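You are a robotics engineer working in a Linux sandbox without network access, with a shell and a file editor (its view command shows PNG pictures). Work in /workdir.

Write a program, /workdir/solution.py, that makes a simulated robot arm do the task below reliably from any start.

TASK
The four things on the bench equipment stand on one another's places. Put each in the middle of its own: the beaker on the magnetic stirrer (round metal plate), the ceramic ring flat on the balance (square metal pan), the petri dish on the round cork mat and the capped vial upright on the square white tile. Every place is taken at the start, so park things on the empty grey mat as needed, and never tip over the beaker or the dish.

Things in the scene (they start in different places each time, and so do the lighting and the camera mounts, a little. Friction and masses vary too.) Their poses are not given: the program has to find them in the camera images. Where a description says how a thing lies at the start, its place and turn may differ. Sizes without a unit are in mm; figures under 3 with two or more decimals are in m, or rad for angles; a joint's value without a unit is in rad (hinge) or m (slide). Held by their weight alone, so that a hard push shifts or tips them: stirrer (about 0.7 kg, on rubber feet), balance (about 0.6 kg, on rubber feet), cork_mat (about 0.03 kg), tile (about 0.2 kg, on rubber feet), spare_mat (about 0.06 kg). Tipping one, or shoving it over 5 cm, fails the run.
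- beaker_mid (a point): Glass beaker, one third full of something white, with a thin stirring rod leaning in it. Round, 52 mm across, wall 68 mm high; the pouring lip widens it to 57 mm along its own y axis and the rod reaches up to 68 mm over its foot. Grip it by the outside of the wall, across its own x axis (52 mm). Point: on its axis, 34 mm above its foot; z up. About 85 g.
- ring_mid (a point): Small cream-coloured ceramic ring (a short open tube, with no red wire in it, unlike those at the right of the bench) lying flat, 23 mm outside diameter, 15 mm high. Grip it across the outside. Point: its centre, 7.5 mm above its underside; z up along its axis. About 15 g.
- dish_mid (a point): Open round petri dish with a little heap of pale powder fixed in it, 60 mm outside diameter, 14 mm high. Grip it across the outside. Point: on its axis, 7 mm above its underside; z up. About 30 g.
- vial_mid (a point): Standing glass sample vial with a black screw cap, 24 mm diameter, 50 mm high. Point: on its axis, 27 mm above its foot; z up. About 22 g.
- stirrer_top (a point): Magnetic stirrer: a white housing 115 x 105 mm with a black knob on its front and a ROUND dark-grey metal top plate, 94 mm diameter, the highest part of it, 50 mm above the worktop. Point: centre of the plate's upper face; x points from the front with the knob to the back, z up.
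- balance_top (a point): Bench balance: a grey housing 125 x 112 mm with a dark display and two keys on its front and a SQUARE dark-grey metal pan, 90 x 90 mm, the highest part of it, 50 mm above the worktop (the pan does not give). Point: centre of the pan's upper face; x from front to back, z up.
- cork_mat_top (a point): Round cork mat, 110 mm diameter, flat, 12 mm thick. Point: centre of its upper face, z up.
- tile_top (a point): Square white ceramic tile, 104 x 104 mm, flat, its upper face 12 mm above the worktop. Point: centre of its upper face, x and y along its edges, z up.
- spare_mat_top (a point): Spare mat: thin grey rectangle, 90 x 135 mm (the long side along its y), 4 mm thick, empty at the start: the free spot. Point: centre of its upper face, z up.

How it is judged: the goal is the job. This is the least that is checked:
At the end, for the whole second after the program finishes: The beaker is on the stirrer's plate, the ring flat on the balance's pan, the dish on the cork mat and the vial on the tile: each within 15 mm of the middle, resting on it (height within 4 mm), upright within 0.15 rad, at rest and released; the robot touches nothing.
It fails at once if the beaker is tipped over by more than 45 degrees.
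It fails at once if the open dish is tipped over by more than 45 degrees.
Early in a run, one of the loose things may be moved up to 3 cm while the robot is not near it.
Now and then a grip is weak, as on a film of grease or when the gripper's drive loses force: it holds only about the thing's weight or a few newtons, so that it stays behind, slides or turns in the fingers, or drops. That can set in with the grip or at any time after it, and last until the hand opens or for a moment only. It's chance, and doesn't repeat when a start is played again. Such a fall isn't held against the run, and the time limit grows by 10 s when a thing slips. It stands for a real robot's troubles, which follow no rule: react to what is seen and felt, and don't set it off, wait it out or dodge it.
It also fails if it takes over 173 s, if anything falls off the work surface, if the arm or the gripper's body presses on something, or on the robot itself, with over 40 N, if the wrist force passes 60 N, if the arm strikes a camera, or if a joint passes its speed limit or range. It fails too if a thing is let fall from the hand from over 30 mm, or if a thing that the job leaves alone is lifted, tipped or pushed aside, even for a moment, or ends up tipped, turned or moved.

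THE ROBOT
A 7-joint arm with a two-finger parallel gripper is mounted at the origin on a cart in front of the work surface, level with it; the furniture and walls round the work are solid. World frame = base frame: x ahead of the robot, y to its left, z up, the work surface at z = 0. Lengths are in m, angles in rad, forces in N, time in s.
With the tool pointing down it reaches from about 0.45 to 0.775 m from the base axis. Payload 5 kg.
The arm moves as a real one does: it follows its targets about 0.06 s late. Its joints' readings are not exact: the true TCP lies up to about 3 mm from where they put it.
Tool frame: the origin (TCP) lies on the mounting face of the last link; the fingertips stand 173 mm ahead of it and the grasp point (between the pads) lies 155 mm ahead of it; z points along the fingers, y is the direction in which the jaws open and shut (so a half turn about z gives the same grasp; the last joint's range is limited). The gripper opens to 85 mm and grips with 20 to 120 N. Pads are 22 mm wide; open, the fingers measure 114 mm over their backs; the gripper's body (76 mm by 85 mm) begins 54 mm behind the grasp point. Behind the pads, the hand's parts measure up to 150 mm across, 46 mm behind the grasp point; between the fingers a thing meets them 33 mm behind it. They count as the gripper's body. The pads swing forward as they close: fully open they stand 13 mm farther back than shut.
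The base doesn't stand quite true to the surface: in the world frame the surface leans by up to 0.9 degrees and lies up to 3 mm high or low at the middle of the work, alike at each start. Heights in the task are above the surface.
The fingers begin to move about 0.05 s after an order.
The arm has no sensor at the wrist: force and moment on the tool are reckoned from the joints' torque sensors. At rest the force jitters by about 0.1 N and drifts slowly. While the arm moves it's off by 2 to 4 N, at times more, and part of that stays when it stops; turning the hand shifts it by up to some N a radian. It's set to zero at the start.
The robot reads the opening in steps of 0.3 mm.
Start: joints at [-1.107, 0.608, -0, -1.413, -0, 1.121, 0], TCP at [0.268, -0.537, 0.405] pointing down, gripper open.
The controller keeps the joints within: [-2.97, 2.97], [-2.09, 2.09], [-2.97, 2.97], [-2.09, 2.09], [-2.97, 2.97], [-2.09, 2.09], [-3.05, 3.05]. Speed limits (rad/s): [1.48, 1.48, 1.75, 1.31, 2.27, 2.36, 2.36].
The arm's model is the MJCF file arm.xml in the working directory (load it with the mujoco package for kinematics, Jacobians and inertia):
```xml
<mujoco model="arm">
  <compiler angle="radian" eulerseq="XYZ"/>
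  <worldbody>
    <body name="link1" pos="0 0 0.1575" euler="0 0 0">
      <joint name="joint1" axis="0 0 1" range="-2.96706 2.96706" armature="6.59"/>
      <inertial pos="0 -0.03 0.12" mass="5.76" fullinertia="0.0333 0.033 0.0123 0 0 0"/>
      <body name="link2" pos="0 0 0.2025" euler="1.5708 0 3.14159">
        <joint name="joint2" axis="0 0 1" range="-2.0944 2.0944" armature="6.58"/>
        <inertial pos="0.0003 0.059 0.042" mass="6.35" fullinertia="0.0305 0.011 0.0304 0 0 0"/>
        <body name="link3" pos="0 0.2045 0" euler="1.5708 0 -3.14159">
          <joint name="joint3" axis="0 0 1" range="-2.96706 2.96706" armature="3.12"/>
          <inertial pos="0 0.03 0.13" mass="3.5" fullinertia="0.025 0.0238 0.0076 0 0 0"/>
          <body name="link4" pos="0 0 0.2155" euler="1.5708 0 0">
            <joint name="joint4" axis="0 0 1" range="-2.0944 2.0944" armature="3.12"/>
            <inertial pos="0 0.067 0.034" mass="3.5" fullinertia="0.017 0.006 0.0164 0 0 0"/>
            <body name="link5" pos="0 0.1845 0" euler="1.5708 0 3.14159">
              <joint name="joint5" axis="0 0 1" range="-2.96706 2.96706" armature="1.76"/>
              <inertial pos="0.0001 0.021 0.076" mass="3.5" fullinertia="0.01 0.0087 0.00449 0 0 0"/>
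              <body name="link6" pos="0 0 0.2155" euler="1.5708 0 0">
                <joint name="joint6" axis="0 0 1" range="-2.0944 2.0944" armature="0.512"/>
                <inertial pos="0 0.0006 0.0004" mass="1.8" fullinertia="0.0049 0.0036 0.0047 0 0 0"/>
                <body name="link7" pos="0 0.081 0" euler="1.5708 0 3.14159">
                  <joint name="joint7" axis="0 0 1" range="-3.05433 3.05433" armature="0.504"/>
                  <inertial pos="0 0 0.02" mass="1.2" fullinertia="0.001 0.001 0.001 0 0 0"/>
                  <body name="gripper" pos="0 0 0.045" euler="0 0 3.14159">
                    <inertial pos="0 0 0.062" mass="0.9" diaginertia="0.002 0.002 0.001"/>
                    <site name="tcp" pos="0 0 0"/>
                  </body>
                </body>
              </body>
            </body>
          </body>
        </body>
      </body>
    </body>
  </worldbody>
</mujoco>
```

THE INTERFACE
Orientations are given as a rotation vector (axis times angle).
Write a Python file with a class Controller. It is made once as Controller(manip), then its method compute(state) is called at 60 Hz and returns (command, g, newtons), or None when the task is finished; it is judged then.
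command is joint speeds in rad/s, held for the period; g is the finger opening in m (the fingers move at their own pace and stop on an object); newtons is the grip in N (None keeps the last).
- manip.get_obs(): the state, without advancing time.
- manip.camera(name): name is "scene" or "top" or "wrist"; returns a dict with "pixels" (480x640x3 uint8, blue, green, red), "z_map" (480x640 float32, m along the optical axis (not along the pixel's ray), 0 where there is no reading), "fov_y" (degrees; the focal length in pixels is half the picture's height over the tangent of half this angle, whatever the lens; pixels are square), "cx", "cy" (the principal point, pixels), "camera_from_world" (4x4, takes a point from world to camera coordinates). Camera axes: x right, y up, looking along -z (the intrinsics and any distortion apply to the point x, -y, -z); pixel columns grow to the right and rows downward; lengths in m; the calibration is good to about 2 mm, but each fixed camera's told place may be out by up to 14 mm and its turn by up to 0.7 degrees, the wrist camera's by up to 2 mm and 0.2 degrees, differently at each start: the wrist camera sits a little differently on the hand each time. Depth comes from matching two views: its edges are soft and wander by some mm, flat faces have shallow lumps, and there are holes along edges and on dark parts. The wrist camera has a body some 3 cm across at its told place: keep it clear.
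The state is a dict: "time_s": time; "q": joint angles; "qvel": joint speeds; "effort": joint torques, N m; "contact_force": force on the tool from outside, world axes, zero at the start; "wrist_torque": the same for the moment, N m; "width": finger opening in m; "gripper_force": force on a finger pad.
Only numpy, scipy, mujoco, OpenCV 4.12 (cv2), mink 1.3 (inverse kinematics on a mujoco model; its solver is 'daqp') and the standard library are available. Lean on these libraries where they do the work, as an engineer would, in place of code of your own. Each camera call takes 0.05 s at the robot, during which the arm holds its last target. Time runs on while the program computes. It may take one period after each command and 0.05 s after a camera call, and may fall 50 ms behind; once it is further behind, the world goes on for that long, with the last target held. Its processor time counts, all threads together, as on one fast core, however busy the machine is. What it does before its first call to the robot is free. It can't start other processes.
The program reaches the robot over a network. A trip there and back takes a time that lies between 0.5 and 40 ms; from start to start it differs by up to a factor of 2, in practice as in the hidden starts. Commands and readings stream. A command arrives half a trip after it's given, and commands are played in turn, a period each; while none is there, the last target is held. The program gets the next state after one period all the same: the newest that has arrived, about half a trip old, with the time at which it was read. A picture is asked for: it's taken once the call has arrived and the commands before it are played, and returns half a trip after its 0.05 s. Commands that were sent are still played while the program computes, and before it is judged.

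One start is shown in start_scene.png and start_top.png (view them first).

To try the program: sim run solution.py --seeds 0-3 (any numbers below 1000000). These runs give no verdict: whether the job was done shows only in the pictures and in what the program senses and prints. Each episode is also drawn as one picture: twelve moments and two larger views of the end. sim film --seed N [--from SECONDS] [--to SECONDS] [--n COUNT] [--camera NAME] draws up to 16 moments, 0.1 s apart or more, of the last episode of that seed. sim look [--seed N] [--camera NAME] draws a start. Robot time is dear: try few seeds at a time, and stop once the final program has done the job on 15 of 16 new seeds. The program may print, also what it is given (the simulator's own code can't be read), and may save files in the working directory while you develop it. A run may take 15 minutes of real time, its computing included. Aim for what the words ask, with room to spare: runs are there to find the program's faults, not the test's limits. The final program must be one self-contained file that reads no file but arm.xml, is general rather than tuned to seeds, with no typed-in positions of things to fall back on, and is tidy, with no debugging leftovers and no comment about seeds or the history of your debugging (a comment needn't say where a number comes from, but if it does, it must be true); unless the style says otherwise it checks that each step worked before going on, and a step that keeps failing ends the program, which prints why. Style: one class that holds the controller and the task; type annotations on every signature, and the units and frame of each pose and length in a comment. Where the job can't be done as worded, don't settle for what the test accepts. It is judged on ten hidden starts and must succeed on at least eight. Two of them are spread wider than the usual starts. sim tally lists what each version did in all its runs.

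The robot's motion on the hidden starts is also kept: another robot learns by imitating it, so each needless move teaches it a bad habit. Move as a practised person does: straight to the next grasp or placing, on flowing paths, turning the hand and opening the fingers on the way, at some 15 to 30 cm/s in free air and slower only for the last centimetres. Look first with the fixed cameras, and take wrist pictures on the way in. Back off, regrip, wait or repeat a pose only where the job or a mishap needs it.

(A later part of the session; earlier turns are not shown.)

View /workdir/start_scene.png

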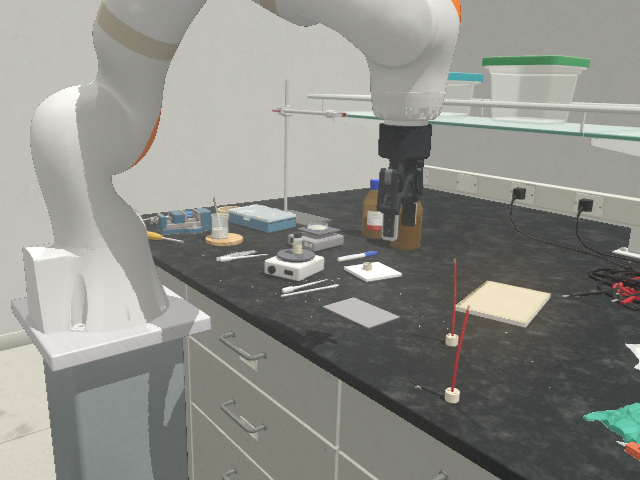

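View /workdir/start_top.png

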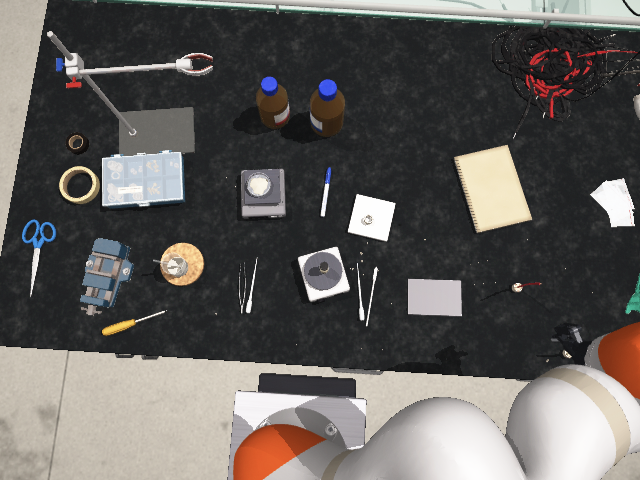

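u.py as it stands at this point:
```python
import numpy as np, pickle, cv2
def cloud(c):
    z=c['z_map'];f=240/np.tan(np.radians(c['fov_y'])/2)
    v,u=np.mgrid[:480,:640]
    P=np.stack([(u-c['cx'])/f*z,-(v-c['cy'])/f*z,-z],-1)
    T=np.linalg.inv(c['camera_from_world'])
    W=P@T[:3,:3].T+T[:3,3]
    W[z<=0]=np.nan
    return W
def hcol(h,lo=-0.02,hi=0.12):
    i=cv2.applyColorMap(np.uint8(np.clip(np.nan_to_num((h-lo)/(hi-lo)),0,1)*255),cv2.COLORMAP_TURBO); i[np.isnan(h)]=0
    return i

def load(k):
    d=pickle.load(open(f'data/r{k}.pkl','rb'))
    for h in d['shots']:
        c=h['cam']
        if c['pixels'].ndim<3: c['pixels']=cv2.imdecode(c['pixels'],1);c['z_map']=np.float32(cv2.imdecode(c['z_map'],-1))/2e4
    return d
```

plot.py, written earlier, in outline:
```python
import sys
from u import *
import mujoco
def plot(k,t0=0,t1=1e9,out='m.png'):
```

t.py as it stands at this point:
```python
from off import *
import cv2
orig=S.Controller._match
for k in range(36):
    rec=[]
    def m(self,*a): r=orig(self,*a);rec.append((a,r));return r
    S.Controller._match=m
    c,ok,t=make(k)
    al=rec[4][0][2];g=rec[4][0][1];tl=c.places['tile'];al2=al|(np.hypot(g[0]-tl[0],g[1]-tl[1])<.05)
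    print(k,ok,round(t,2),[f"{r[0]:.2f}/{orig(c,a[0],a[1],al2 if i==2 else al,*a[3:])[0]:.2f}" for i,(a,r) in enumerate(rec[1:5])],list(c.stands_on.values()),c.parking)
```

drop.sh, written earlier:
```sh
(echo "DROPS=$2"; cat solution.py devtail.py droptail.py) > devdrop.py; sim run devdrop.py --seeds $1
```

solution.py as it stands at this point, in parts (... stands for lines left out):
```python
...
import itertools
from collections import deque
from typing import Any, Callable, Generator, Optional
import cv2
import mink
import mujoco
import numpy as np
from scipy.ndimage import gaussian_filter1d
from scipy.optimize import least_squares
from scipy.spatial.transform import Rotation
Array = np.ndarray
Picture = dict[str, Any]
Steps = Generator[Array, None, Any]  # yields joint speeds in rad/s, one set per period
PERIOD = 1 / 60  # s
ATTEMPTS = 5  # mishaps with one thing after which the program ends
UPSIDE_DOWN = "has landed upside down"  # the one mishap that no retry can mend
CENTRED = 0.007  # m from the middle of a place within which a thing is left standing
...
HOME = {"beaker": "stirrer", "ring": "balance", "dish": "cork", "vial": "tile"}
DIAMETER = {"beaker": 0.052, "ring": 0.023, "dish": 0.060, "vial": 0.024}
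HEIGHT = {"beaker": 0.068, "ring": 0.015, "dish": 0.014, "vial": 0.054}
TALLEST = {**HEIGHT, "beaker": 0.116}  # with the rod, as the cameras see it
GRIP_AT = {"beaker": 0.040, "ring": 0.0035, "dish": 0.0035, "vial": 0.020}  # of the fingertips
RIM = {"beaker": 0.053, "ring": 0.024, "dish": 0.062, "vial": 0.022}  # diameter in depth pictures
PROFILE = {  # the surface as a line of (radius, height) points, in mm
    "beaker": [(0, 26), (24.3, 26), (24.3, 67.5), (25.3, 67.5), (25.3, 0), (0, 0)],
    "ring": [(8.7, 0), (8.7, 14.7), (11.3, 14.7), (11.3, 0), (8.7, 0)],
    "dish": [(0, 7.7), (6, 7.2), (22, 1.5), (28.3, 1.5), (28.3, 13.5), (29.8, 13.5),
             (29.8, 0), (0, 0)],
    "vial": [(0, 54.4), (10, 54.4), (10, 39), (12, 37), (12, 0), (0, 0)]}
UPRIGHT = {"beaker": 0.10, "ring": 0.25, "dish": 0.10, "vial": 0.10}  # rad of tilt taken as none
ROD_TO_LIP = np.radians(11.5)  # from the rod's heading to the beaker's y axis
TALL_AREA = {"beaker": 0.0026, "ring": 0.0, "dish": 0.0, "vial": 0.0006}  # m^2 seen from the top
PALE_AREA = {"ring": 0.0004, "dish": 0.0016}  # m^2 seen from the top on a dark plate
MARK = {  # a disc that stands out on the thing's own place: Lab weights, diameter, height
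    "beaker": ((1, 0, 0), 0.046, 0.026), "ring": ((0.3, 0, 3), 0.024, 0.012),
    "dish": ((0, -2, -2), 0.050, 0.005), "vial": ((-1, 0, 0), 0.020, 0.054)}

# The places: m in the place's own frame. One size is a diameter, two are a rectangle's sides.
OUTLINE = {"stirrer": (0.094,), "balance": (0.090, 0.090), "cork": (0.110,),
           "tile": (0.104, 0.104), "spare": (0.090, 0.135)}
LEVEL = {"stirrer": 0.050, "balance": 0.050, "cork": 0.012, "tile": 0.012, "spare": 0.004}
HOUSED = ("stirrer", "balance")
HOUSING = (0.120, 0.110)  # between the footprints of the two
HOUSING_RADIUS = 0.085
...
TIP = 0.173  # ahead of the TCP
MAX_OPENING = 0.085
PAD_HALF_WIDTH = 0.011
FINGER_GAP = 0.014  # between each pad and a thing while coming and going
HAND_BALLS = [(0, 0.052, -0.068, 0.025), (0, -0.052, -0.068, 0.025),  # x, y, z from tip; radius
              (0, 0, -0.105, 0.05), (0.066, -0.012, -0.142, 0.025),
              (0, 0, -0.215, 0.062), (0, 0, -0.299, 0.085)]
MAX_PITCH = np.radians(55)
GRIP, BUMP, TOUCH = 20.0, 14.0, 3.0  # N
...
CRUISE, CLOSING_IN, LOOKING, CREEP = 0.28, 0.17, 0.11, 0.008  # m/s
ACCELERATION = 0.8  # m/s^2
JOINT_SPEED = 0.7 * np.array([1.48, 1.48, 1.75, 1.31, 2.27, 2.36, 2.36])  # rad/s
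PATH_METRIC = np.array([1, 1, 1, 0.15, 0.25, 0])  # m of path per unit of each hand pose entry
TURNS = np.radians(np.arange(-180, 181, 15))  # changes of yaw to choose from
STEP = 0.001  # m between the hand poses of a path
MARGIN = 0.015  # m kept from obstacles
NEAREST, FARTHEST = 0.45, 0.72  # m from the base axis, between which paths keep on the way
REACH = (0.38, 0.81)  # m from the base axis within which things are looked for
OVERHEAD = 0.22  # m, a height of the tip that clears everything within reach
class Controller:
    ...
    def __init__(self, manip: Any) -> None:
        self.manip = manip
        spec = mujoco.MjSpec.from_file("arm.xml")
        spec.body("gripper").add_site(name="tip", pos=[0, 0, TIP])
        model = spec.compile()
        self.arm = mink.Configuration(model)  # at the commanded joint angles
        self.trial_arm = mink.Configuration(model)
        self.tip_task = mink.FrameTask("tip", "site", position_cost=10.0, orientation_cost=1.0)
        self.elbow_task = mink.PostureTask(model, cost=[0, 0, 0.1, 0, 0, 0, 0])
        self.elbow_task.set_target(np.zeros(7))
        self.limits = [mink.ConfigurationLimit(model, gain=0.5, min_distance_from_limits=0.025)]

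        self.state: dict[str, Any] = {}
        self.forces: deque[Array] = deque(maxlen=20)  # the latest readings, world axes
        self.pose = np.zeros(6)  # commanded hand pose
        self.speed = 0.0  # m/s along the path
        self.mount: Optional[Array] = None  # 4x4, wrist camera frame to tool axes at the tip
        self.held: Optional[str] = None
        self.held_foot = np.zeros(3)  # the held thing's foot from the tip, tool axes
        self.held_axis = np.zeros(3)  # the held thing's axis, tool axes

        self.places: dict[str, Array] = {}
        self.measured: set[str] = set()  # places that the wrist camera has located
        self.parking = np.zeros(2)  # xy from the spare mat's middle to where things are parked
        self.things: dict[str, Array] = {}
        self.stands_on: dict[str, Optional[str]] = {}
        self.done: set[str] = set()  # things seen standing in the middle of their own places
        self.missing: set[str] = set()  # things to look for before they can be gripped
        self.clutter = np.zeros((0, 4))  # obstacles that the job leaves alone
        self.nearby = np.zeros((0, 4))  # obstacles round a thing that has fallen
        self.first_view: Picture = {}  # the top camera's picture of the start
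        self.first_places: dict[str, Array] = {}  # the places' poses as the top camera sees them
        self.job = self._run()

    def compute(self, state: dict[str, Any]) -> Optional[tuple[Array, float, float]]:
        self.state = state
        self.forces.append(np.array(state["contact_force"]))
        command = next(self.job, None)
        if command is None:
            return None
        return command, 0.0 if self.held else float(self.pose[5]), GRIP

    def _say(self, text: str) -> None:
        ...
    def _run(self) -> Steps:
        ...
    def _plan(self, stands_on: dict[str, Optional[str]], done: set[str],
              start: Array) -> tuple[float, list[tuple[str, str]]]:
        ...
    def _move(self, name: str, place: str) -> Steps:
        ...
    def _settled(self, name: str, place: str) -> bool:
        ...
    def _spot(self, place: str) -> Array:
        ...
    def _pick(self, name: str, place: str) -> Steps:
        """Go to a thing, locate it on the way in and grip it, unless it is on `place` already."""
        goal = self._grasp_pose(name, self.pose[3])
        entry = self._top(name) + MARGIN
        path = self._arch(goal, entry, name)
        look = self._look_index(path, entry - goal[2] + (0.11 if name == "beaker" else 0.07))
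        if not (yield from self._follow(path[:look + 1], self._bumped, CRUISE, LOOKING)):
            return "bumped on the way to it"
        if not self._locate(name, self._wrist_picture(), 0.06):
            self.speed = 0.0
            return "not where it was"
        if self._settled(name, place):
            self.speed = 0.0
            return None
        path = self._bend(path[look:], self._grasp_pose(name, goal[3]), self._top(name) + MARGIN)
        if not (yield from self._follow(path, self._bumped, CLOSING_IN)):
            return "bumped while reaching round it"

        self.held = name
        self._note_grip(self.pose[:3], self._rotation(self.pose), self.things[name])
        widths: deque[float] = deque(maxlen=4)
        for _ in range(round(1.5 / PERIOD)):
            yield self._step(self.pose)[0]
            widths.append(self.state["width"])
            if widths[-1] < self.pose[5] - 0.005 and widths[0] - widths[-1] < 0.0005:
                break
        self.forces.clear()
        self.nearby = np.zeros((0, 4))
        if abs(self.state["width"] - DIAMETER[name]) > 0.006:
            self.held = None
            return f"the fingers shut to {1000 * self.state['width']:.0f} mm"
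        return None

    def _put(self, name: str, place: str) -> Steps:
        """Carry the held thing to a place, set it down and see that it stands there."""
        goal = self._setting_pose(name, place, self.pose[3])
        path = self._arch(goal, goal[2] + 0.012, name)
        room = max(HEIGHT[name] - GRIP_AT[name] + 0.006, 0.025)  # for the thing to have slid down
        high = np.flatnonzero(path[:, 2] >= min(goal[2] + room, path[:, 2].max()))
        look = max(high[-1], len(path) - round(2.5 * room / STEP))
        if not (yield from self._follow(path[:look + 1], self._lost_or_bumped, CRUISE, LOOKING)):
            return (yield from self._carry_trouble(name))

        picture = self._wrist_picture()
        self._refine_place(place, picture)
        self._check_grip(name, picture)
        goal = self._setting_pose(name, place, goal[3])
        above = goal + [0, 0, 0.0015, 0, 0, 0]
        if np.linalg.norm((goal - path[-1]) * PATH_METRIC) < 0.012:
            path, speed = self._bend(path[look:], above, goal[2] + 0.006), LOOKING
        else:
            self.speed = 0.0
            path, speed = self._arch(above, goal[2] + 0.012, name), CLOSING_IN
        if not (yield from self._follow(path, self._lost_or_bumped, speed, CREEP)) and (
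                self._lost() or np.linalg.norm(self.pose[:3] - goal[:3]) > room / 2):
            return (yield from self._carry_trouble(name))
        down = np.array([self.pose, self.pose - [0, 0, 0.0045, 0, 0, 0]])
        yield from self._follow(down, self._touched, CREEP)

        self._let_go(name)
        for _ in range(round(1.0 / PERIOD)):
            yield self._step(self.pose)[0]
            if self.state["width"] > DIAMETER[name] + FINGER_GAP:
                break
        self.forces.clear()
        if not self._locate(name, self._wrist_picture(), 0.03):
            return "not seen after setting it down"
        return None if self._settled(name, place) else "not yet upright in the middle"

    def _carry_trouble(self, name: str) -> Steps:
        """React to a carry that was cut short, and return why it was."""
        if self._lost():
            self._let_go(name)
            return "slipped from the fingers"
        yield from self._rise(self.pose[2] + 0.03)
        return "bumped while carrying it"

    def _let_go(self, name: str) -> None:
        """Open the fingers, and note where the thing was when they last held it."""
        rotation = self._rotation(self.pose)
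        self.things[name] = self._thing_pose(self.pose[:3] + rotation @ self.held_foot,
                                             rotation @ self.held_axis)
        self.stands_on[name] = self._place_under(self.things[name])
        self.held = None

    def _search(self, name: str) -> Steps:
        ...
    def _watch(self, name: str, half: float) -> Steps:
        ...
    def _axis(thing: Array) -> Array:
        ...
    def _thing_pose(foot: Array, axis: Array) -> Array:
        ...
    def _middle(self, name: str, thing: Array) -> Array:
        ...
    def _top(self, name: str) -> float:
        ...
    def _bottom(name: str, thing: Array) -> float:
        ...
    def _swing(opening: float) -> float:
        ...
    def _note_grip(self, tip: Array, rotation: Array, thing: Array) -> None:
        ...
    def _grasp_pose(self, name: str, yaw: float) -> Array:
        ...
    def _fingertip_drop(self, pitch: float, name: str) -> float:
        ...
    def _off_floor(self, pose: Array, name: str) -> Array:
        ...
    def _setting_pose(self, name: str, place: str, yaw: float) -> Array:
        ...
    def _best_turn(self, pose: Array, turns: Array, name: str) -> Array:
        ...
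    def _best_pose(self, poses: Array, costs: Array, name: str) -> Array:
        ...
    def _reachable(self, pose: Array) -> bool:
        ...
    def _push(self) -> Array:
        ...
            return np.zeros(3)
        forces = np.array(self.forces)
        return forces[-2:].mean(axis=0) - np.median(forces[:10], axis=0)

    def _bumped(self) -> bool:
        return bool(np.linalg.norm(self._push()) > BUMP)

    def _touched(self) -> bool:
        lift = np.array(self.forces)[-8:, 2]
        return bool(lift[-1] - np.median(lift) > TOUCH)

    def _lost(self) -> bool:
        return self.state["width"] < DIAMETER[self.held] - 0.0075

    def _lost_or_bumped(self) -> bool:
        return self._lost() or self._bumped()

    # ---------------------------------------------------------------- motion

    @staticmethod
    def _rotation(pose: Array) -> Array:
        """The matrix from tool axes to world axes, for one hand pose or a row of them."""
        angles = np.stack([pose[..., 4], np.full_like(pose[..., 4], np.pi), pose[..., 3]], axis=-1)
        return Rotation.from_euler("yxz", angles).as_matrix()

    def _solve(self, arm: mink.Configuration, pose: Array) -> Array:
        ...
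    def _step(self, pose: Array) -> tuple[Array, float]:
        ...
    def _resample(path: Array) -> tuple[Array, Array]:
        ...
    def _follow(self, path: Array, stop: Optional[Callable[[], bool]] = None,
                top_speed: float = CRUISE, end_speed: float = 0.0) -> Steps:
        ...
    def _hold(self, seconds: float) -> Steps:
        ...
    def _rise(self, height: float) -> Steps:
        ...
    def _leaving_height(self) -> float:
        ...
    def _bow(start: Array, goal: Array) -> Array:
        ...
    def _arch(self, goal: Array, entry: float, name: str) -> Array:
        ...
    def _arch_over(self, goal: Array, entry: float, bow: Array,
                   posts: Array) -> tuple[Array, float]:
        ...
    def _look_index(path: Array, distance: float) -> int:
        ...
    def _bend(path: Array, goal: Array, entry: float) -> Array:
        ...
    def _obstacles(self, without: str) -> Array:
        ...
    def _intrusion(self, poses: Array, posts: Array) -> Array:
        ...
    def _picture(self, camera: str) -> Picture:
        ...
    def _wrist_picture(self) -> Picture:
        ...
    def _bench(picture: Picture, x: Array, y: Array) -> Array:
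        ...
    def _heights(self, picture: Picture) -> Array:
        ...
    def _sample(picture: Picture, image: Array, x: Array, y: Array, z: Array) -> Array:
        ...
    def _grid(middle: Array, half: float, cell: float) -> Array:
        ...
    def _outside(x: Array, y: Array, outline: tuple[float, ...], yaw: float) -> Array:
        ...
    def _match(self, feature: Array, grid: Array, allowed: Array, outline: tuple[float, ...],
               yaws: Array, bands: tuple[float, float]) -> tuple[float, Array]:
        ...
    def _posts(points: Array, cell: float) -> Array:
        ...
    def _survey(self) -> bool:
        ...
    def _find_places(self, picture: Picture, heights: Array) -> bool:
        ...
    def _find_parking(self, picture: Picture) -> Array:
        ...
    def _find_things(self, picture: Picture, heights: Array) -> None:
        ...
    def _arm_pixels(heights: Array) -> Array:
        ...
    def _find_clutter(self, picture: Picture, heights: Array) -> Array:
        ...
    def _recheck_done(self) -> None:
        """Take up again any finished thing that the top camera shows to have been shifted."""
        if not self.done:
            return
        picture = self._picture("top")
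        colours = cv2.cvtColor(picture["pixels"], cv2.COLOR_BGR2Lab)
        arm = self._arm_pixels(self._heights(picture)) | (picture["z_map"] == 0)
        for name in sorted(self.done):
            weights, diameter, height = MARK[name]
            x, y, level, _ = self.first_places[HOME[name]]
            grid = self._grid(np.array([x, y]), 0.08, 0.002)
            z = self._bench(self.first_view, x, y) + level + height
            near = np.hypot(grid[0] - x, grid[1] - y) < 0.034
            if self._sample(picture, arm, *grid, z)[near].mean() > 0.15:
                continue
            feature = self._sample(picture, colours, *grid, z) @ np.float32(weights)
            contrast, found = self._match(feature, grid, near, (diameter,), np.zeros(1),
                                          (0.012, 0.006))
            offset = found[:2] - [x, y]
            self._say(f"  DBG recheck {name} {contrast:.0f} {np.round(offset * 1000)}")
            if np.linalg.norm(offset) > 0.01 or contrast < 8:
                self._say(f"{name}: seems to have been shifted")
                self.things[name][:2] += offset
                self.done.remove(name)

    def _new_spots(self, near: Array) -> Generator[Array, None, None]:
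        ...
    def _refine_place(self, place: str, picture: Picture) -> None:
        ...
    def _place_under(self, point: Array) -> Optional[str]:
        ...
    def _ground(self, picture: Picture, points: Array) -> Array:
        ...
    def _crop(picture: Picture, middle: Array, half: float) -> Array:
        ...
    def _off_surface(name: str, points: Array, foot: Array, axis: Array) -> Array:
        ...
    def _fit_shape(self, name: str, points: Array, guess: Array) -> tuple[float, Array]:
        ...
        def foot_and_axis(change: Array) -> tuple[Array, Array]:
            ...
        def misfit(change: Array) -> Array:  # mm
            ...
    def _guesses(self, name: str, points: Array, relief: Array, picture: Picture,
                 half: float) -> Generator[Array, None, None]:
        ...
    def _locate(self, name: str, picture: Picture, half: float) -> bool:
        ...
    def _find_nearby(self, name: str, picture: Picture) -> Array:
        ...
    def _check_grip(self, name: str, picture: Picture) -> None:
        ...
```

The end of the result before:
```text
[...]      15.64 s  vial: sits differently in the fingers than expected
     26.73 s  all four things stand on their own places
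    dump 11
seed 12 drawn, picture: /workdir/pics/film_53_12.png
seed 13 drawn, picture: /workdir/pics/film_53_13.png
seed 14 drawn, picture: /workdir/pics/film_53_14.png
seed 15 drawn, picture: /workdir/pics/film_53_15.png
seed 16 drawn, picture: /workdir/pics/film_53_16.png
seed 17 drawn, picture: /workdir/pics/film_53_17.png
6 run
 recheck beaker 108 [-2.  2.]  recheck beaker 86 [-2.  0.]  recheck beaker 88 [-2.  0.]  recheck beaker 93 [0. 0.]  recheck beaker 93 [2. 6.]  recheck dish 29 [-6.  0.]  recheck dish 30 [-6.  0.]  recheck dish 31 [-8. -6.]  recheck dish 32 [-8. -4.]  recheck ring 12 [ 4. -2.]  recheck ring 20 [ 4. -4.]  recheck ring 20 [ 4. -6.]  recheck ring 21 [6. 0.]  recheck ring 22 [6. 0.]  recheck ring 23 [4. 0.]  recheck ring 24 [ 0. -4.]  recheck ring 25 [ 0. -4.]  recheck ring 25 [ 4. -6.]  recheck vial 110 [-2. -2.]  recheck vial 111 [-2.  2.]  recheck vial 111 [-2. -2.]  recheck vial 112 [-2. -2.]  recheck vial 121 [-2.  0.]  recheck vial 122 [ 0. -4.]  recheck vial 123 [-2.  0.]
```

```bash
cd /workdir; cat > chk.py <<'E'
import sys,re
from u import *
for k in map(int,sys.argv[1:]):
    d=load(k);L=d['log'];h=L[:,19]>0
    seg=np.split(np.arange(len(L)),np.flatnonzero(np.diff(h))+1);o=[]
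    for s in seg:
        if h[s[0]] and len(s)>30: s=s[25:];o.append(f"{L[s,18].min():.0f}-{L[s,18].max():.0f}/{1000*np.ptp(L[s,17]):.1f}")
    print(k,'gf/width',*o,'Fmax',np.linalg.norm(L[:,14:17],axis=1).max().round(),'cpu',np.sort(L[1:,21])[-3:].round(2))
    for t,n in d['notes']:
        m=re.search(r'(fit|grip \w+|DBG \w+) ([\d.]+) \[(.*?)\]',n)
        if m:
            v=np.array(m[3].split(),float)
            if ('grip' in n and (abs(v[0])>2.8 or abs(v[2])>1.4 or float(n.split()[-1])>.1)) or np.hypot(*v[:2])>14 or float(m[2])<.72: print('   ',round(t,1),n)
E
python chk.py 2 3 4 5 7 8 9 10 11 12; python -c "
from plot import *
d=load(7);T=[]
for s in d['shots']:
    if s['camera']=='top': T.append(cv2.resize(s['cam']['pixels'][130:330,150:470],None,fx=2,fy=2,interpolation=cv2.INTER_CUBIC));print(s['t'])
cv2.imwrite('m.png',np.vstack([np.hstack(T[:2]),np.hstack(T[2:4])]))"
```

View /workdir/m.png

```text
2 gf/width 21-21/0.0 24-24/0.0 21-21/0.0 20-20/0.0 21-22/0.0 20-20/0.0 Fmax 20.0 cpu [0.05 0.06 0.06]
    2.1   DBG beaker fit 0.71 [-6.7  3.1  1. ] tilt 0.02
3 gf/width 23-23/0.0 21-21/0.0 23-23/0.0 20-21/0.0 21-22/0.0 3-20/0.8 Fmax 27.0 cpu [0.05 0.05 0.06]
4 gf/width 21-21/0.0 21-22/0.0 21-21/0.0 20-20/0.0 24-24/0.0 20-20/0.0 Fmax 27.0 cpu [0.05 0.05 0.06]
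    1.6   DBG cork 1.40 [-15.    1.5  -0.1]
    6.8   DBG grip beaker 0.86 [ 4.1  3.3 -0.9] 0.01
    26.9   DBG balance 1.47 [13.5 -6.   0.3]
5 gf/width 20-20/0.0 23-23/0.0 20-20/0.0 21-21/0.0 21-22/0.0 21-21/0.0 Fmax 23.0 cpu [0.05 0.06 0.06]
7 gf/width 23-23/0.0 20-20/0.0 22-22/0.0 21-21/0.0 23-23/0.0 Fmax 19.0 cpu [0.04 0.05 0.05]
    1.8   DBG balance 1.46 [ -3.  -18.    0.1]
8 gf/width 22-22/0.0 21-21/0.0 23-23/0.0 20-21/0.0 21-21/0.0 Fmax 21.0 cpu [0.04 0.05 0.06]
    1.8   DBG stirrer 1.57 [-18.  -12.    0.4]
9 gf/width 24-24/0.0 20-20/0.0 24-24/0.0 22-22/0.0 21-21/0.0 21-22/0.0 Fmax 27.0 cpu [0.04 0.04 0.06]
10 gf/width 20-20/0.0 22-22/0.0 20-20/0.0 23-23/0.0 21-21/0.0 22-22/0.0 Fmax 21.0 cpu [0.05 0.05 0.05]
11 gf/width 21-22/0.0 15-21/0.5 2-25/0.8 21-21/0.0 21-21/0.0 Fmax 20.0 cpu [0.04 0.04 0.05]
    1.4   DBG balance 1.35 [ 15.  -13.5   0.8]
    9.2   DBG grip ring 0.88 [-1.1  0.7  1.5] 0.06
    15.6   DBG grip vial 0.97 [-0.4  0.5  5.6] 0.03
    18.2   DBG beaker fit 0.71 [-6.   3.2  5.3] tilt 0.02
12 gf/width 23-23/0.0 20-20/0.0 16-23/0.3 21-21/0.0 21-22/0.0 21-21/0.0 Fmax 21.0 cpu [0.05 0.05 0.05]
    28.8   DBG grip beaker 0.84 [-1.6  1.7  1.6] 0.02
0.0
15.4
19.9167
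24.8583
26.0583
```

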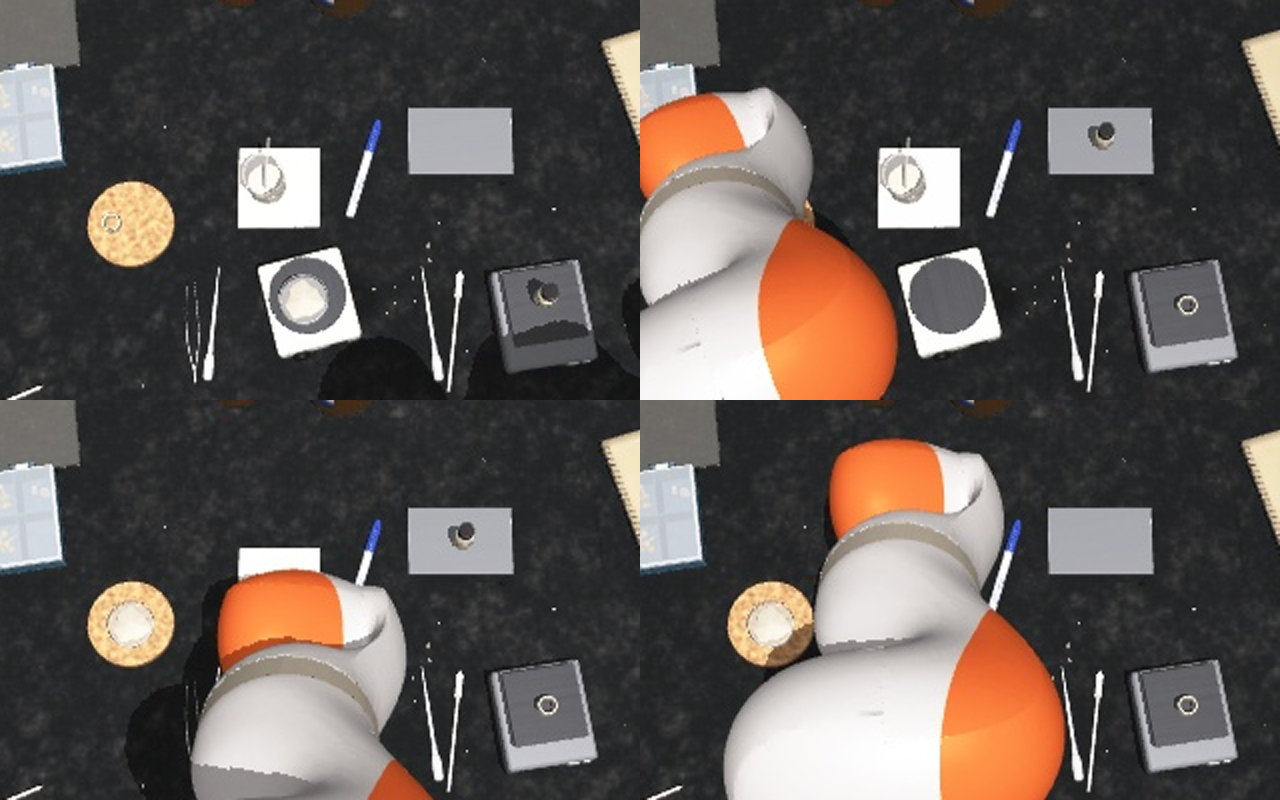

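```bash
cd /workdir; cat > t.py <<'E'
from u import *
import sys
np.set_printoptions(precision=3,suppress=True,linewidth=220)
for k in map(int,sys.argv[1:]):
    d=load(k);L=d['log'];h=L[:,19]>0
    for s in np.split(np.arange(len(L)),np.flatnonzero(np.diff(h))+1):
        if h[s[0]] and len(s)>30 and L[s[25:],18].min()<18:
            b=s[25:][L[s[25:],18]<18];print(k,'held',L[s[0],0],L[s[-1],0],'weak',L[b[0],0],L[b[-1],0])
            r=np.arange(b[0]-3,min(b[-1]+8,s[-1]+2));r=r[::max(1,len(r)//40)];print(' gf',L[r,18].round(0));print(' w',(L[r,17]*1000).round(1));print(' z',L[r,10]);print(' fz',L[r,16].round(0))
E
python t.py 3 11 12
```

```text
3 held 30.325 33.6417 weak 30.8583 33.6417
 gf [20.  6.  3.  3.  3.  3.  3.  3.  3.  3.  3.  3.  3.  3.  3.  3.  3.  3.  3.  3.  3.  3.  3.  3.  3.  3.  3.  3.  3.  3.  3.  3.  3.  3.  3.  3.  3.  3.  3.  3.  3.  3.  3.]
 w [21.2 22.  22.  22.  22.  22.  22.  22.  22.  22.  22.  22.  22.  22.  22.  22.  22.  22.  22.  22.  22.  22.  22.  22.  22.  22.  22.  22.  22.  22.  22.  22.  22.  22.  22.  22.  22.  22.  22.  22.  22.  22.  22. ]
 z [0.029 0.04  0.05  0.058 0.064 0.068 0.071 0.074 0.076 0.077 0.079 0.081 0.082 0.084 0.086 0.087 0.089 0.091 0.092 0.094 0.096 0.097 0.099 0.099 0.099 0.097 0.093 0.088 0.082 0.076 0.069 0.062 0.057 0.056 0.056 0.055
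 0.055 0.054 0.054 0.053 0.053 0.052 0.052]
 fz [-3. -2. -1. -0. -0.  0.  1.  1.  0.  0.  1. -1.  0. -2. -0.  1. -0. -2.  1.  1. -0.  1. -1.  0.  1.  0.  1.  3.  1.  5.  2.  2. -1.  0.  1.  1.  2.  3.  3.  4.  3.  3.  3.]
11 held 7.2083 10.0917 weak 7.8583 10.0917
 gf [20. 18. 15. 15. 15. 15. 15. 15. 15. 15. 15. 15. 15. 15. 15. 15. 15. 15. 15. 15. 15. 15. 15. 15. 15. 15. 15. 15. 15. 15. 15. 15. 15. 15. 15. 15. 15. 15. 15. 15. 15. 15. 15. 15. 15. 15.]
 w [21.  21.2 21.2 21.2 21.2 21.2 21.2 21.2 21.2 21.2 21.2 21.2 21.2 21.2 21.2 21.2 21.2 21.2 21.2 21.2 21.2 21.2 21.2 21.2 21.2 21.2 21.2 21.2 21.2 21.2 21.2 21.2 21.2 21.2 21.2 21.2 21.2 21.2 21.2 21.2 21.2 21.2 21.2
 21.5 21.5 21.5]
 z [0.052 0.059 0.065 0.069 0.073 0.076 0.078 0.08  0.082 0.084 0.085 0.087 0.088 0.09  0.091 0.093 0.094 0.096 0.097 0.098 0.099 0.099 0.098 0.096 0.093 0.09  0.085 0.081 0.076 0.071 0.066 0.061 0.059 0.059 0.058 0.058
 0.058 0.057 0.057 0.056 0.056 0.056 0.055 0.055 0.055 0.054]
 fz [-1.  1.  2.  1.  2.  2.  2.  2.  0.  1.  1.  2.  1.  2. -0.  1.  1.  0.  0.  0.  3.  2.  1.  0.  1.  4.  2.  3.  6.  3.  3.  1.  1.  0.  1.  2.  1.  1.  0.  2.  4.  4.  5.  6.  5.  5.]
11 held 13.6917 16.4667 weak 15.375 15.5083
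 gf [23. 23. 23. 15.  8.  5.  3.  3.  2.  2.  2.  2. 25. 25. 25. 25. 25. 25. 25.]
 w [23.3 23.3 23.3 23.6 23.6 23.8 23.8 23.8 23.8 23.8 23.8 23.8 23.1 23.1 23.1 23.1 23.1 23.1 23.1]
 z [0.095 0.094 0.093 0.092 0.091 0.09  0.089 0.088 0.087 0.086 0.084 0.083 0.082 0.081 0.08  0.079 0.078 0.077 0.076]
 fz [0. 2. 2. 2. 2. 1. 0. 0. 2. 3. 2. 2. 2. 2. 1. 2. 2. 2. 2.]
12 held 11.0167 13.5 weak 11.6333 13.5
 gf [22. 21. 17. 16. 16. 16. 16. 16. 16. 16. 16. 16. 16. 16. 16. 16. 16. 16. 16. 16. 16. 16. 16. 16. 16. 16. 16. 16. 16. 16. 16. 16. 16. 16. 16. 16. 16. 16. 16. 16. 16. 16. 16. 16. 16. 16. 16. 16. 16. 16. 16. 16. 16. 16.
 16. 16. 16.]
 w [23.3 23.3 23.3 23.3 23.3 23.3 23.3 23.3 23.3 23.3 23.3 23.3 23.3 23.3 23.3 23.3 23.3 23.3 23.3 23.3 23.3 23.3 23.3 23.3 23.3 23.3 23.3 23.3 23.3 23.3 23.3 23.3 23.3 23.3 23.3 23.3 23.3 23.3 23.3 23.3 23.3 23.3 23.3
 23.3 23.3 23.3 23.6 23.6 23.6 23.6 23.6 23.6 23.6 23.6 23.6 23.6 23.6]
 z [0.056 0.061 0.067 0.071 0.076 0.079 0.082 0.085 0.086 0.088 0.089 0.09  0.091 0.091 0.091 0.091 0.091 0.09  0.089 0.088 0.086 0.084 0.082 0.079 0.077 0.075 0.072 0.069 0.066 0.063 0.059 0.055 0.052 0.048 0.044 0.042
 0.04  0.039 0.038 0.038 0.038 0.038 0.037 0.037 0.037 0.037 0.036 0.036 0.036 0.036 0.035 0.035 0.035 0.034 0.034 0.034 0.034]
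 fz [-6. -3. -2. -2. -0.  1. -1.  1. -1.  1.  0. -1.  2.  2.  1.  1.  1. -0.  1.  1.  2.  0.  0.  0.  2.  0.  4.  3.  0.  1.  1.  2.  1.  2.  1.  1.  1.  1.  1.  1.  1.  2.  1.  1.  2.  3.  4.  4.  4.  5.  5.  4.  4.  5.
  4.  5.  5.]
```

```bash
cd /workdir; python - <<'E'
s=open('solution.py').read()
def rep(a,b,n=1):
    global s
    assert s.count(a)==n,(a,s.count(a)); s=s.replace(a,b)
rep('"dish": ((0, -2, -2), 0.050, 0.005)','"dish": ((0, -2, -2), 0.060, 0.007)')
a=s.index("    def _put(");b=s.index("    def _carry_trouble")
s=s[:a]+'''    def _put(self, name: str, place: str) -> Steps:
        """Carry the held thing to a place, set it down and see that it stands there."""
        goal = self._setting_pose(name, place, self.pose[3])
        path = self._arch(goal, goal[2] + 0.012, name)
        room = max(HEIGHT[name] - GRIP_AT[name] + 0.006, 0.025)  # for the thing to have slid down
        high = np.flatnonzero(path[:, 2] >= min(goal[2] + room, path[:, 2].max()))
        look = max(high[-1], len(path) - round(2.5 * room / STEP))
        if not (yield from self._follow(path[:look + 1], self._lost_or_bumped, CRUISE, LOOKING)):
            return (yield from self._carry_trouble(name))

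        picture = self._wrist_picture()
        self._refine_place(place, picture)
        self._check_grip(name, picture)
        if not (yield from self._lower(name, place, path[look:])):
            return (yield from self._carry_trouble(name))

        self._let_go(name)
        for _ in range(round(1.0 / PERIOD)):
            yield from self._hold(PERIOD)
            if self.state["width"] > DIAMETER[name] + FINGER_GAP:
                break
        self.forces.clear()
        if not self._locate(name, self._wrist_picture(), 0.03):
            return "not seen after setting it down"
        return None if self._settled(name, place) else "not yet upright in the middle"

    def _lower(self, name: str, place: str, planned: Array) -> Steps:
        """Correct the rest of a carry and end it by touch. Returns whether the thing is down."""
        above = self._setting_pose(name, place, planned[-1, 3]) + [0, 0, 0.0015, 0, 0, 0]
        if np.linalg.norm((above - planned[-1]) * PATH_METRIC) < 0.012:
            path, speed = self._bend(planned, above, above[2] + 0.004), LOOKING
        else:
            self.speed = 0.0
            path, speed = self._arch(above, above[2] + 0.01, name), CLOSING_IN
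        self.least_grip = self.state["gripper_force"]
        if not (yield from self._follow(path, self._lowering_upset, speed, CREEP)):
            if self._lost_or_bumped():
                return not self._lost() and np.linalg.norm(self.pose[:2] - above[:2]) < CENTRED
            # The thing may have slid since the picture, so it may touch down early.
            if not (yield from self._follow(np.array([self.pose, above]), self._lost_or_touched,
                                            3 * CREEP, CREEP)):
                return not self._lost()
        yield from self._follow(np.array([above, above - [0, 0, 0.0045, 0, 0, 0]]),
                                self._lost_or_touched, CREEP)
        return not self._lost()

'''+s[b:]
rep('''    def _touched(self) -> bool:
        lift = np.array(self.forces)[-8:, 2]
        return bool(lift[-1] - np.median(lift) > TOUCH)

''','')
rep('''        return self._lost() or self._bumped()
''','''        return self._lost() or self._bumped()

    def _lost_or_touched(self) -> bool:
        lift = np.array(self.forces)[-8:, 2]
        return self._lost() or bool(lift[-1] - np.median(lift) > TOUCH)

    def _lowering_upset(self) -> bool:
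        """Whether the thing is lost, has met something, or is held fast after a weak moment."""
        firm_again = self.least_grip < 0.85 * GRIP and self.state["gripper_force"] > 0.95 * GRIP
        return firm_again or self._lost_or_bumped()
''')
rep('''        self.forces.append(np.array(state["contact_force"]))
''','''        self.forces.append(np.array(state["contact_force"]))
        self.least_grip = min(self.least_grip, state["gripper_force"])
''')
rep('''        self.pose = np.zeros(6)''','''        self.least_grip = 0.0  # N on a pad since the held thing was last seen
        self.pose = np.zeros(6)''')
rep('''            yield self._step(self.pose)[0]
            widths''','''            yield from self._hold(PERIOD)
            widths''')
open('solution.py','w').write(s)
E
cat > shifttail.py <<'E'

_Log2 = Controller
class Controller(_Log2):
    def _pick(s, name, place):
        if not hasattr(s,'seen'): s.seen=set()
        if name not in s.seen:
            a=s.pose[3]+[0,0.6,-0.9,np.pi][len(s.seen)]; s.seen.add(name)
            s.things[name][:2]+=0.032*np.array([np.cos(a),np.sin(a)]); s._say('INJECT shift')
        return (yield from super()._pick(name, place))
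E
cat solution.py devtail.py shifttail.py > devshift.py; sim run devshift.py --seeds 33 | grep -v "template"
sh drop.sh 21 "dict(vial=(0.95,4))" | grep -v "DBG recheck"|grep -v template
```

```text
seed 33: ran (33.52 s, 0.42 s of it while the program computed)
  peaks (forces smoothed over 0.04 s; joint_speed as a share of its limit): {'wrist_N': 10.4, 'joint_speed': 0.7}
  printed:
      0.00 s  beaker to spare
      0.00 s  INJECT shift
      1.84 s    DBG cork 1.30 [-3. -3. -0.]
      1.84 s    DBG beaker fit 0.74 [-18.8  32.7   0.7] tilt 0.04
      4.62 s    DBG spare 1.09 [0.  3.  0.2]
      4.62 s    DBG grip beaker 0.88 [-2.8  3.6  0.4] 0.03
      5.47 s    DBG spare 1.14 [ 0.  0. -0.]
      5.47 s    DBG beaker fit 0.88 [1.4 3.3 0.2] tilt 0.01
      5.47 s  dish to cork
      5.47 s  INJECT shift
      7.72 s    DBG stirrer 1.25 [0.  1.5 0.5]
      7.72 s    DBG dish fit 0.93 [15.1 29.2  6.6] tilt 0.00
     11.75 s    DBG cork 0.96 [1.5 3.  0. ]
     11.75 s    DBG grip dish 0.95 [-1.1  1.6 -0.4] 0.02
     12.48 s    DBG cork 0.87 [ 1.5 -1.5  0.2]
     12.48 s    DBG dish fit 0.96 [-1.5  1.3  0.7] tilt 0.03
     12.48 s  beaker to stirrer
     13.73 s    DBG spare 1.53 [ 0.  -1.5  0. ]
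     13.73 s    DBG beaker fit 0.75 [-1.6 -0.8 -0.1] tilt 0.02
     16.99 s    DBG stirrer 0.98 [3.  0.  0.1]
     16.99 s    DBG grip beaker 0.89 [-1.3  3.2  0.7] 0.02
     17.79 s    DBG stirrer 0.99 [0.  0.  0.1]
     17.79 s    DBG beaker fit 0.86 [-1.4  2.9 -0.2] tilt 0.02
     17.79 s    DBG recheck dish 45 [-2.  2.]
     17.79 s  ring to spare
     17.79 s  INJECT shift
     19.61 s    DBG tile 1.26 [-1.5  0.   0.4]
     19.61 s    DBG ring fit 0.85 [25.  13.6  2.8] tilt 0.09
     22.12 s    DBG spare 1.34 [ 0.   0.  -0.1]
     22.12 s    DBG grip ring 0.90 [-0.8  2.2  0.5] 0.05
     22.89 s    DBG spare 0.95 [ 0.   0.  -0.1]
     22.89 s    DBG ring fit 0.92 [-1.5  0.7  0.4] tilt 0.01
     22.89 s    DBG recheck beaker 64 [2. 4.]
     22.89 s    DBG recheck dish 46 [-2.  2.]
     22.89 s  vial to tile
     22.89 s  INJECT shift
     24.10 s    DBG balance 1.52 [6.  1.5 0.2]
     24.10 s    DBG vial fit 0.92 [ -5.4 -28.7   4. ] tilt 0.02
     26.42 s    DBG tile 0.93 [ 0.   0.  -0.2]
     26.42 s    DBG grip vial 0.97 [-0.5  1.5  0.4] 0.02
     27.32 s    DBG tile 1.10 [1.5 0.  0.3]
     27.32 s    DBG vial fit 0.94 [-2.1  0.7  0.1] tilt 0.03
     27.32 s    DBG recheck dish 45 [-2.  2.]
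     27.32 s  ring to balance
     28.83 s    DBG spare 1.69 [0.  0.  0.4]
     28.83 s    DBG ring fit 0.97 [-0.3 -0.4  0. ] tilt 0.04
     30.86 s    DBG balance 1.18 [ 0.   1.5 -0.1]
     30.86 s    DBG grip ring 0.88 [-0.9  2.1  0.9] 0.04
     31.57 s    DBG balance 1.06 [1.5 0.  0. ]
     31.57 s    DBG ring fit 0.93 [-1.6  0.9  0. ] tilt 0.02
     31.57 s    DBG recheck beaker 67 [0. 4.]
     31.57 s    DBG recheck dish 46 [-2.  2.]
     31.57 s    DBG recheck vial 123 [-4.  0.]
     32.06 s  all four things stand on their own places
    dump 13
seed 33 drawn, picture: /workdir/pics/film_54_33.png
1 run
seed 21: ran (40.36 s, 0.42 s of it while the program computed)
  peaks (forces smoothed over 0.04 s; joint_speed as a share of its limit): {'wrist_N': 12.21, 'joint_speed': 0.72}
  printed:
      0.00 s  dish to spare
      2.84 s    DBG stirrer 1.53 [-15.  -13.5   0.9]
      2.84 s    DBG dish fit 0.93 [ 1.1 -1.   4.7] tilt 0.01
      6.11 s    DBG spare 1.16 [-1.5  0.  -0.2]
      6.11 s    DBG grip dish 0.95 [-0.7  0.7  0. ] 0.03
      6.80 s    DBG spare 0.83 [0.  1.5 0.2]
      6.80 s    DBG dish fit 0.93 [-1.6  0.2  0.5] tilt 0.01
      6.80 s  beaker to stirrer
      8.25 s    DBG tile 1.46 [-1.5 -1.5  0.2]
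      8.25 s    DBG beaker fit 0.79 [-5.5 -4.3  1.7] tilt 0.04
     10.62 s    DBG stirrer 0.99 [ 0.   1.5 -0.3]
     10.62 s    DBG grip beaker 0.91 [-1.9  3.9 -0.2] 0.04
     11.50 s    DBG stirrer 1.07 [ 0.  0. -0.]
     11.50 s    DBG beaker fit 0.89 [-3.7  1.   0.7] tilt 0.04
     11.50 s  vial to tile
     13.02 s    DBG balance 1.39 [6.  0.  0.5]
     13.02 s    DBG vial fit 0.91 [ 0.4 -0.5  2.8] tilt 0.03
     14.88 s  INJECT vial at [ 0.613  0.02   0.091 -1.339  0.     0.052]
     15.10 s  vial: slipped from the fingers
     15.52 s    DBG tile 1.40 [0.  1.5 0.6]
     15.52 s    DBG vial fit 0.95 [-59.8 -36.7 -39.8] tilt 1.56
     15.82 s    DBG vial fit 0.94 [ 0.1  0.3 -0.2] tilt 1.57
     17.16 s    DBG vial fit 0.93 [ 0.9 -0.4 -1. ] tilt 1.57
     19.27 s    DBG tile 1.11 [4.5 0.  0. ]
     19.27 s    DBG grip vial 0.98 [1.8 1.  0.4] 0.02
     20.21 s    DBG tile 0.86 [0.  1.5 0. ]
     20.21 s    DBG vial fit 0.96 [0.2 1.7 0.5] tilt 1.58
     20.21 s  vial: not yet upright in the middle
     20.94 s    DBG tile 1.37 [ 0.  -1.5 -0.2]
     20.94 s    DBG vial fit 0.96 [ 0. -1. -0.] tilt 1.59
     20.94 s    DBG tile 1.39 [0. 0. 0.]
     20.94 s    DBG vial fit 0.95 [-0.2  0.3 -0.2] tilt 1.57
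     25.88 s    DBG tile 1.55 [-1.5 -1.5  0.6]
     25.88 s    DBG grip vial 0.97 [1.6 0.6 3.2] 0.03
     25.88 s  vial: sits differently in the fingers than expected
     26.73 s    DBG tile 1.45 [ 1.5  0.  -0. ]
     26.73 s    DBG vial fit 0.95 [-0.2 -0.9  0.2] tilt 0.01
     26.73 s  ring to balance
     29.05 s    DBG cork 1.36 [ 3.  -1.5  0. ]
     29.05 s    DBG ring fit 0.92 [ 1.8 -4.1  5.7] tilt 0.03
     31.08 s    DBG balance 1.22 [1.5 0.  0.1]
     31.08 s    DBG grip ring 0.88 [-0.2  2.5  0.4] 0.06
     31.87 s    DBG balance 1.03 [ 0.  0. -0.]
     31.87 s    DBG ring fit 0.93 [-1.1 -1.5  0.6] tilt 0.03
     31.87 s  dish to cork
     33.90 s    DBG spare 1.66 [ 0.  -3.   0.3]
     33.90 s    DBG dish fit 0.94 [ 0.3 -2.2  1.1] tilt 0.02
     37.84 s    DBG cork 1.01 [-1.5  1.5 -0.4]
     37.84 s    DBG grip dish 0.95 [0.  1.3 1.8] 0.03
     37.84 s  dish: sits differently in the fingers than expected
     38.41 s    DBG cork 1.00 [0.  0.  0.4]
     38.41 s    DBG dish fit 0.94 [-1.2 -1.1 -0.3] tilt 0.02
     38.89 s  all four things stand on their own places
    dump 14
seed 21 drawn, picture: /workdir/pics/film_55_21.png
1 run
```

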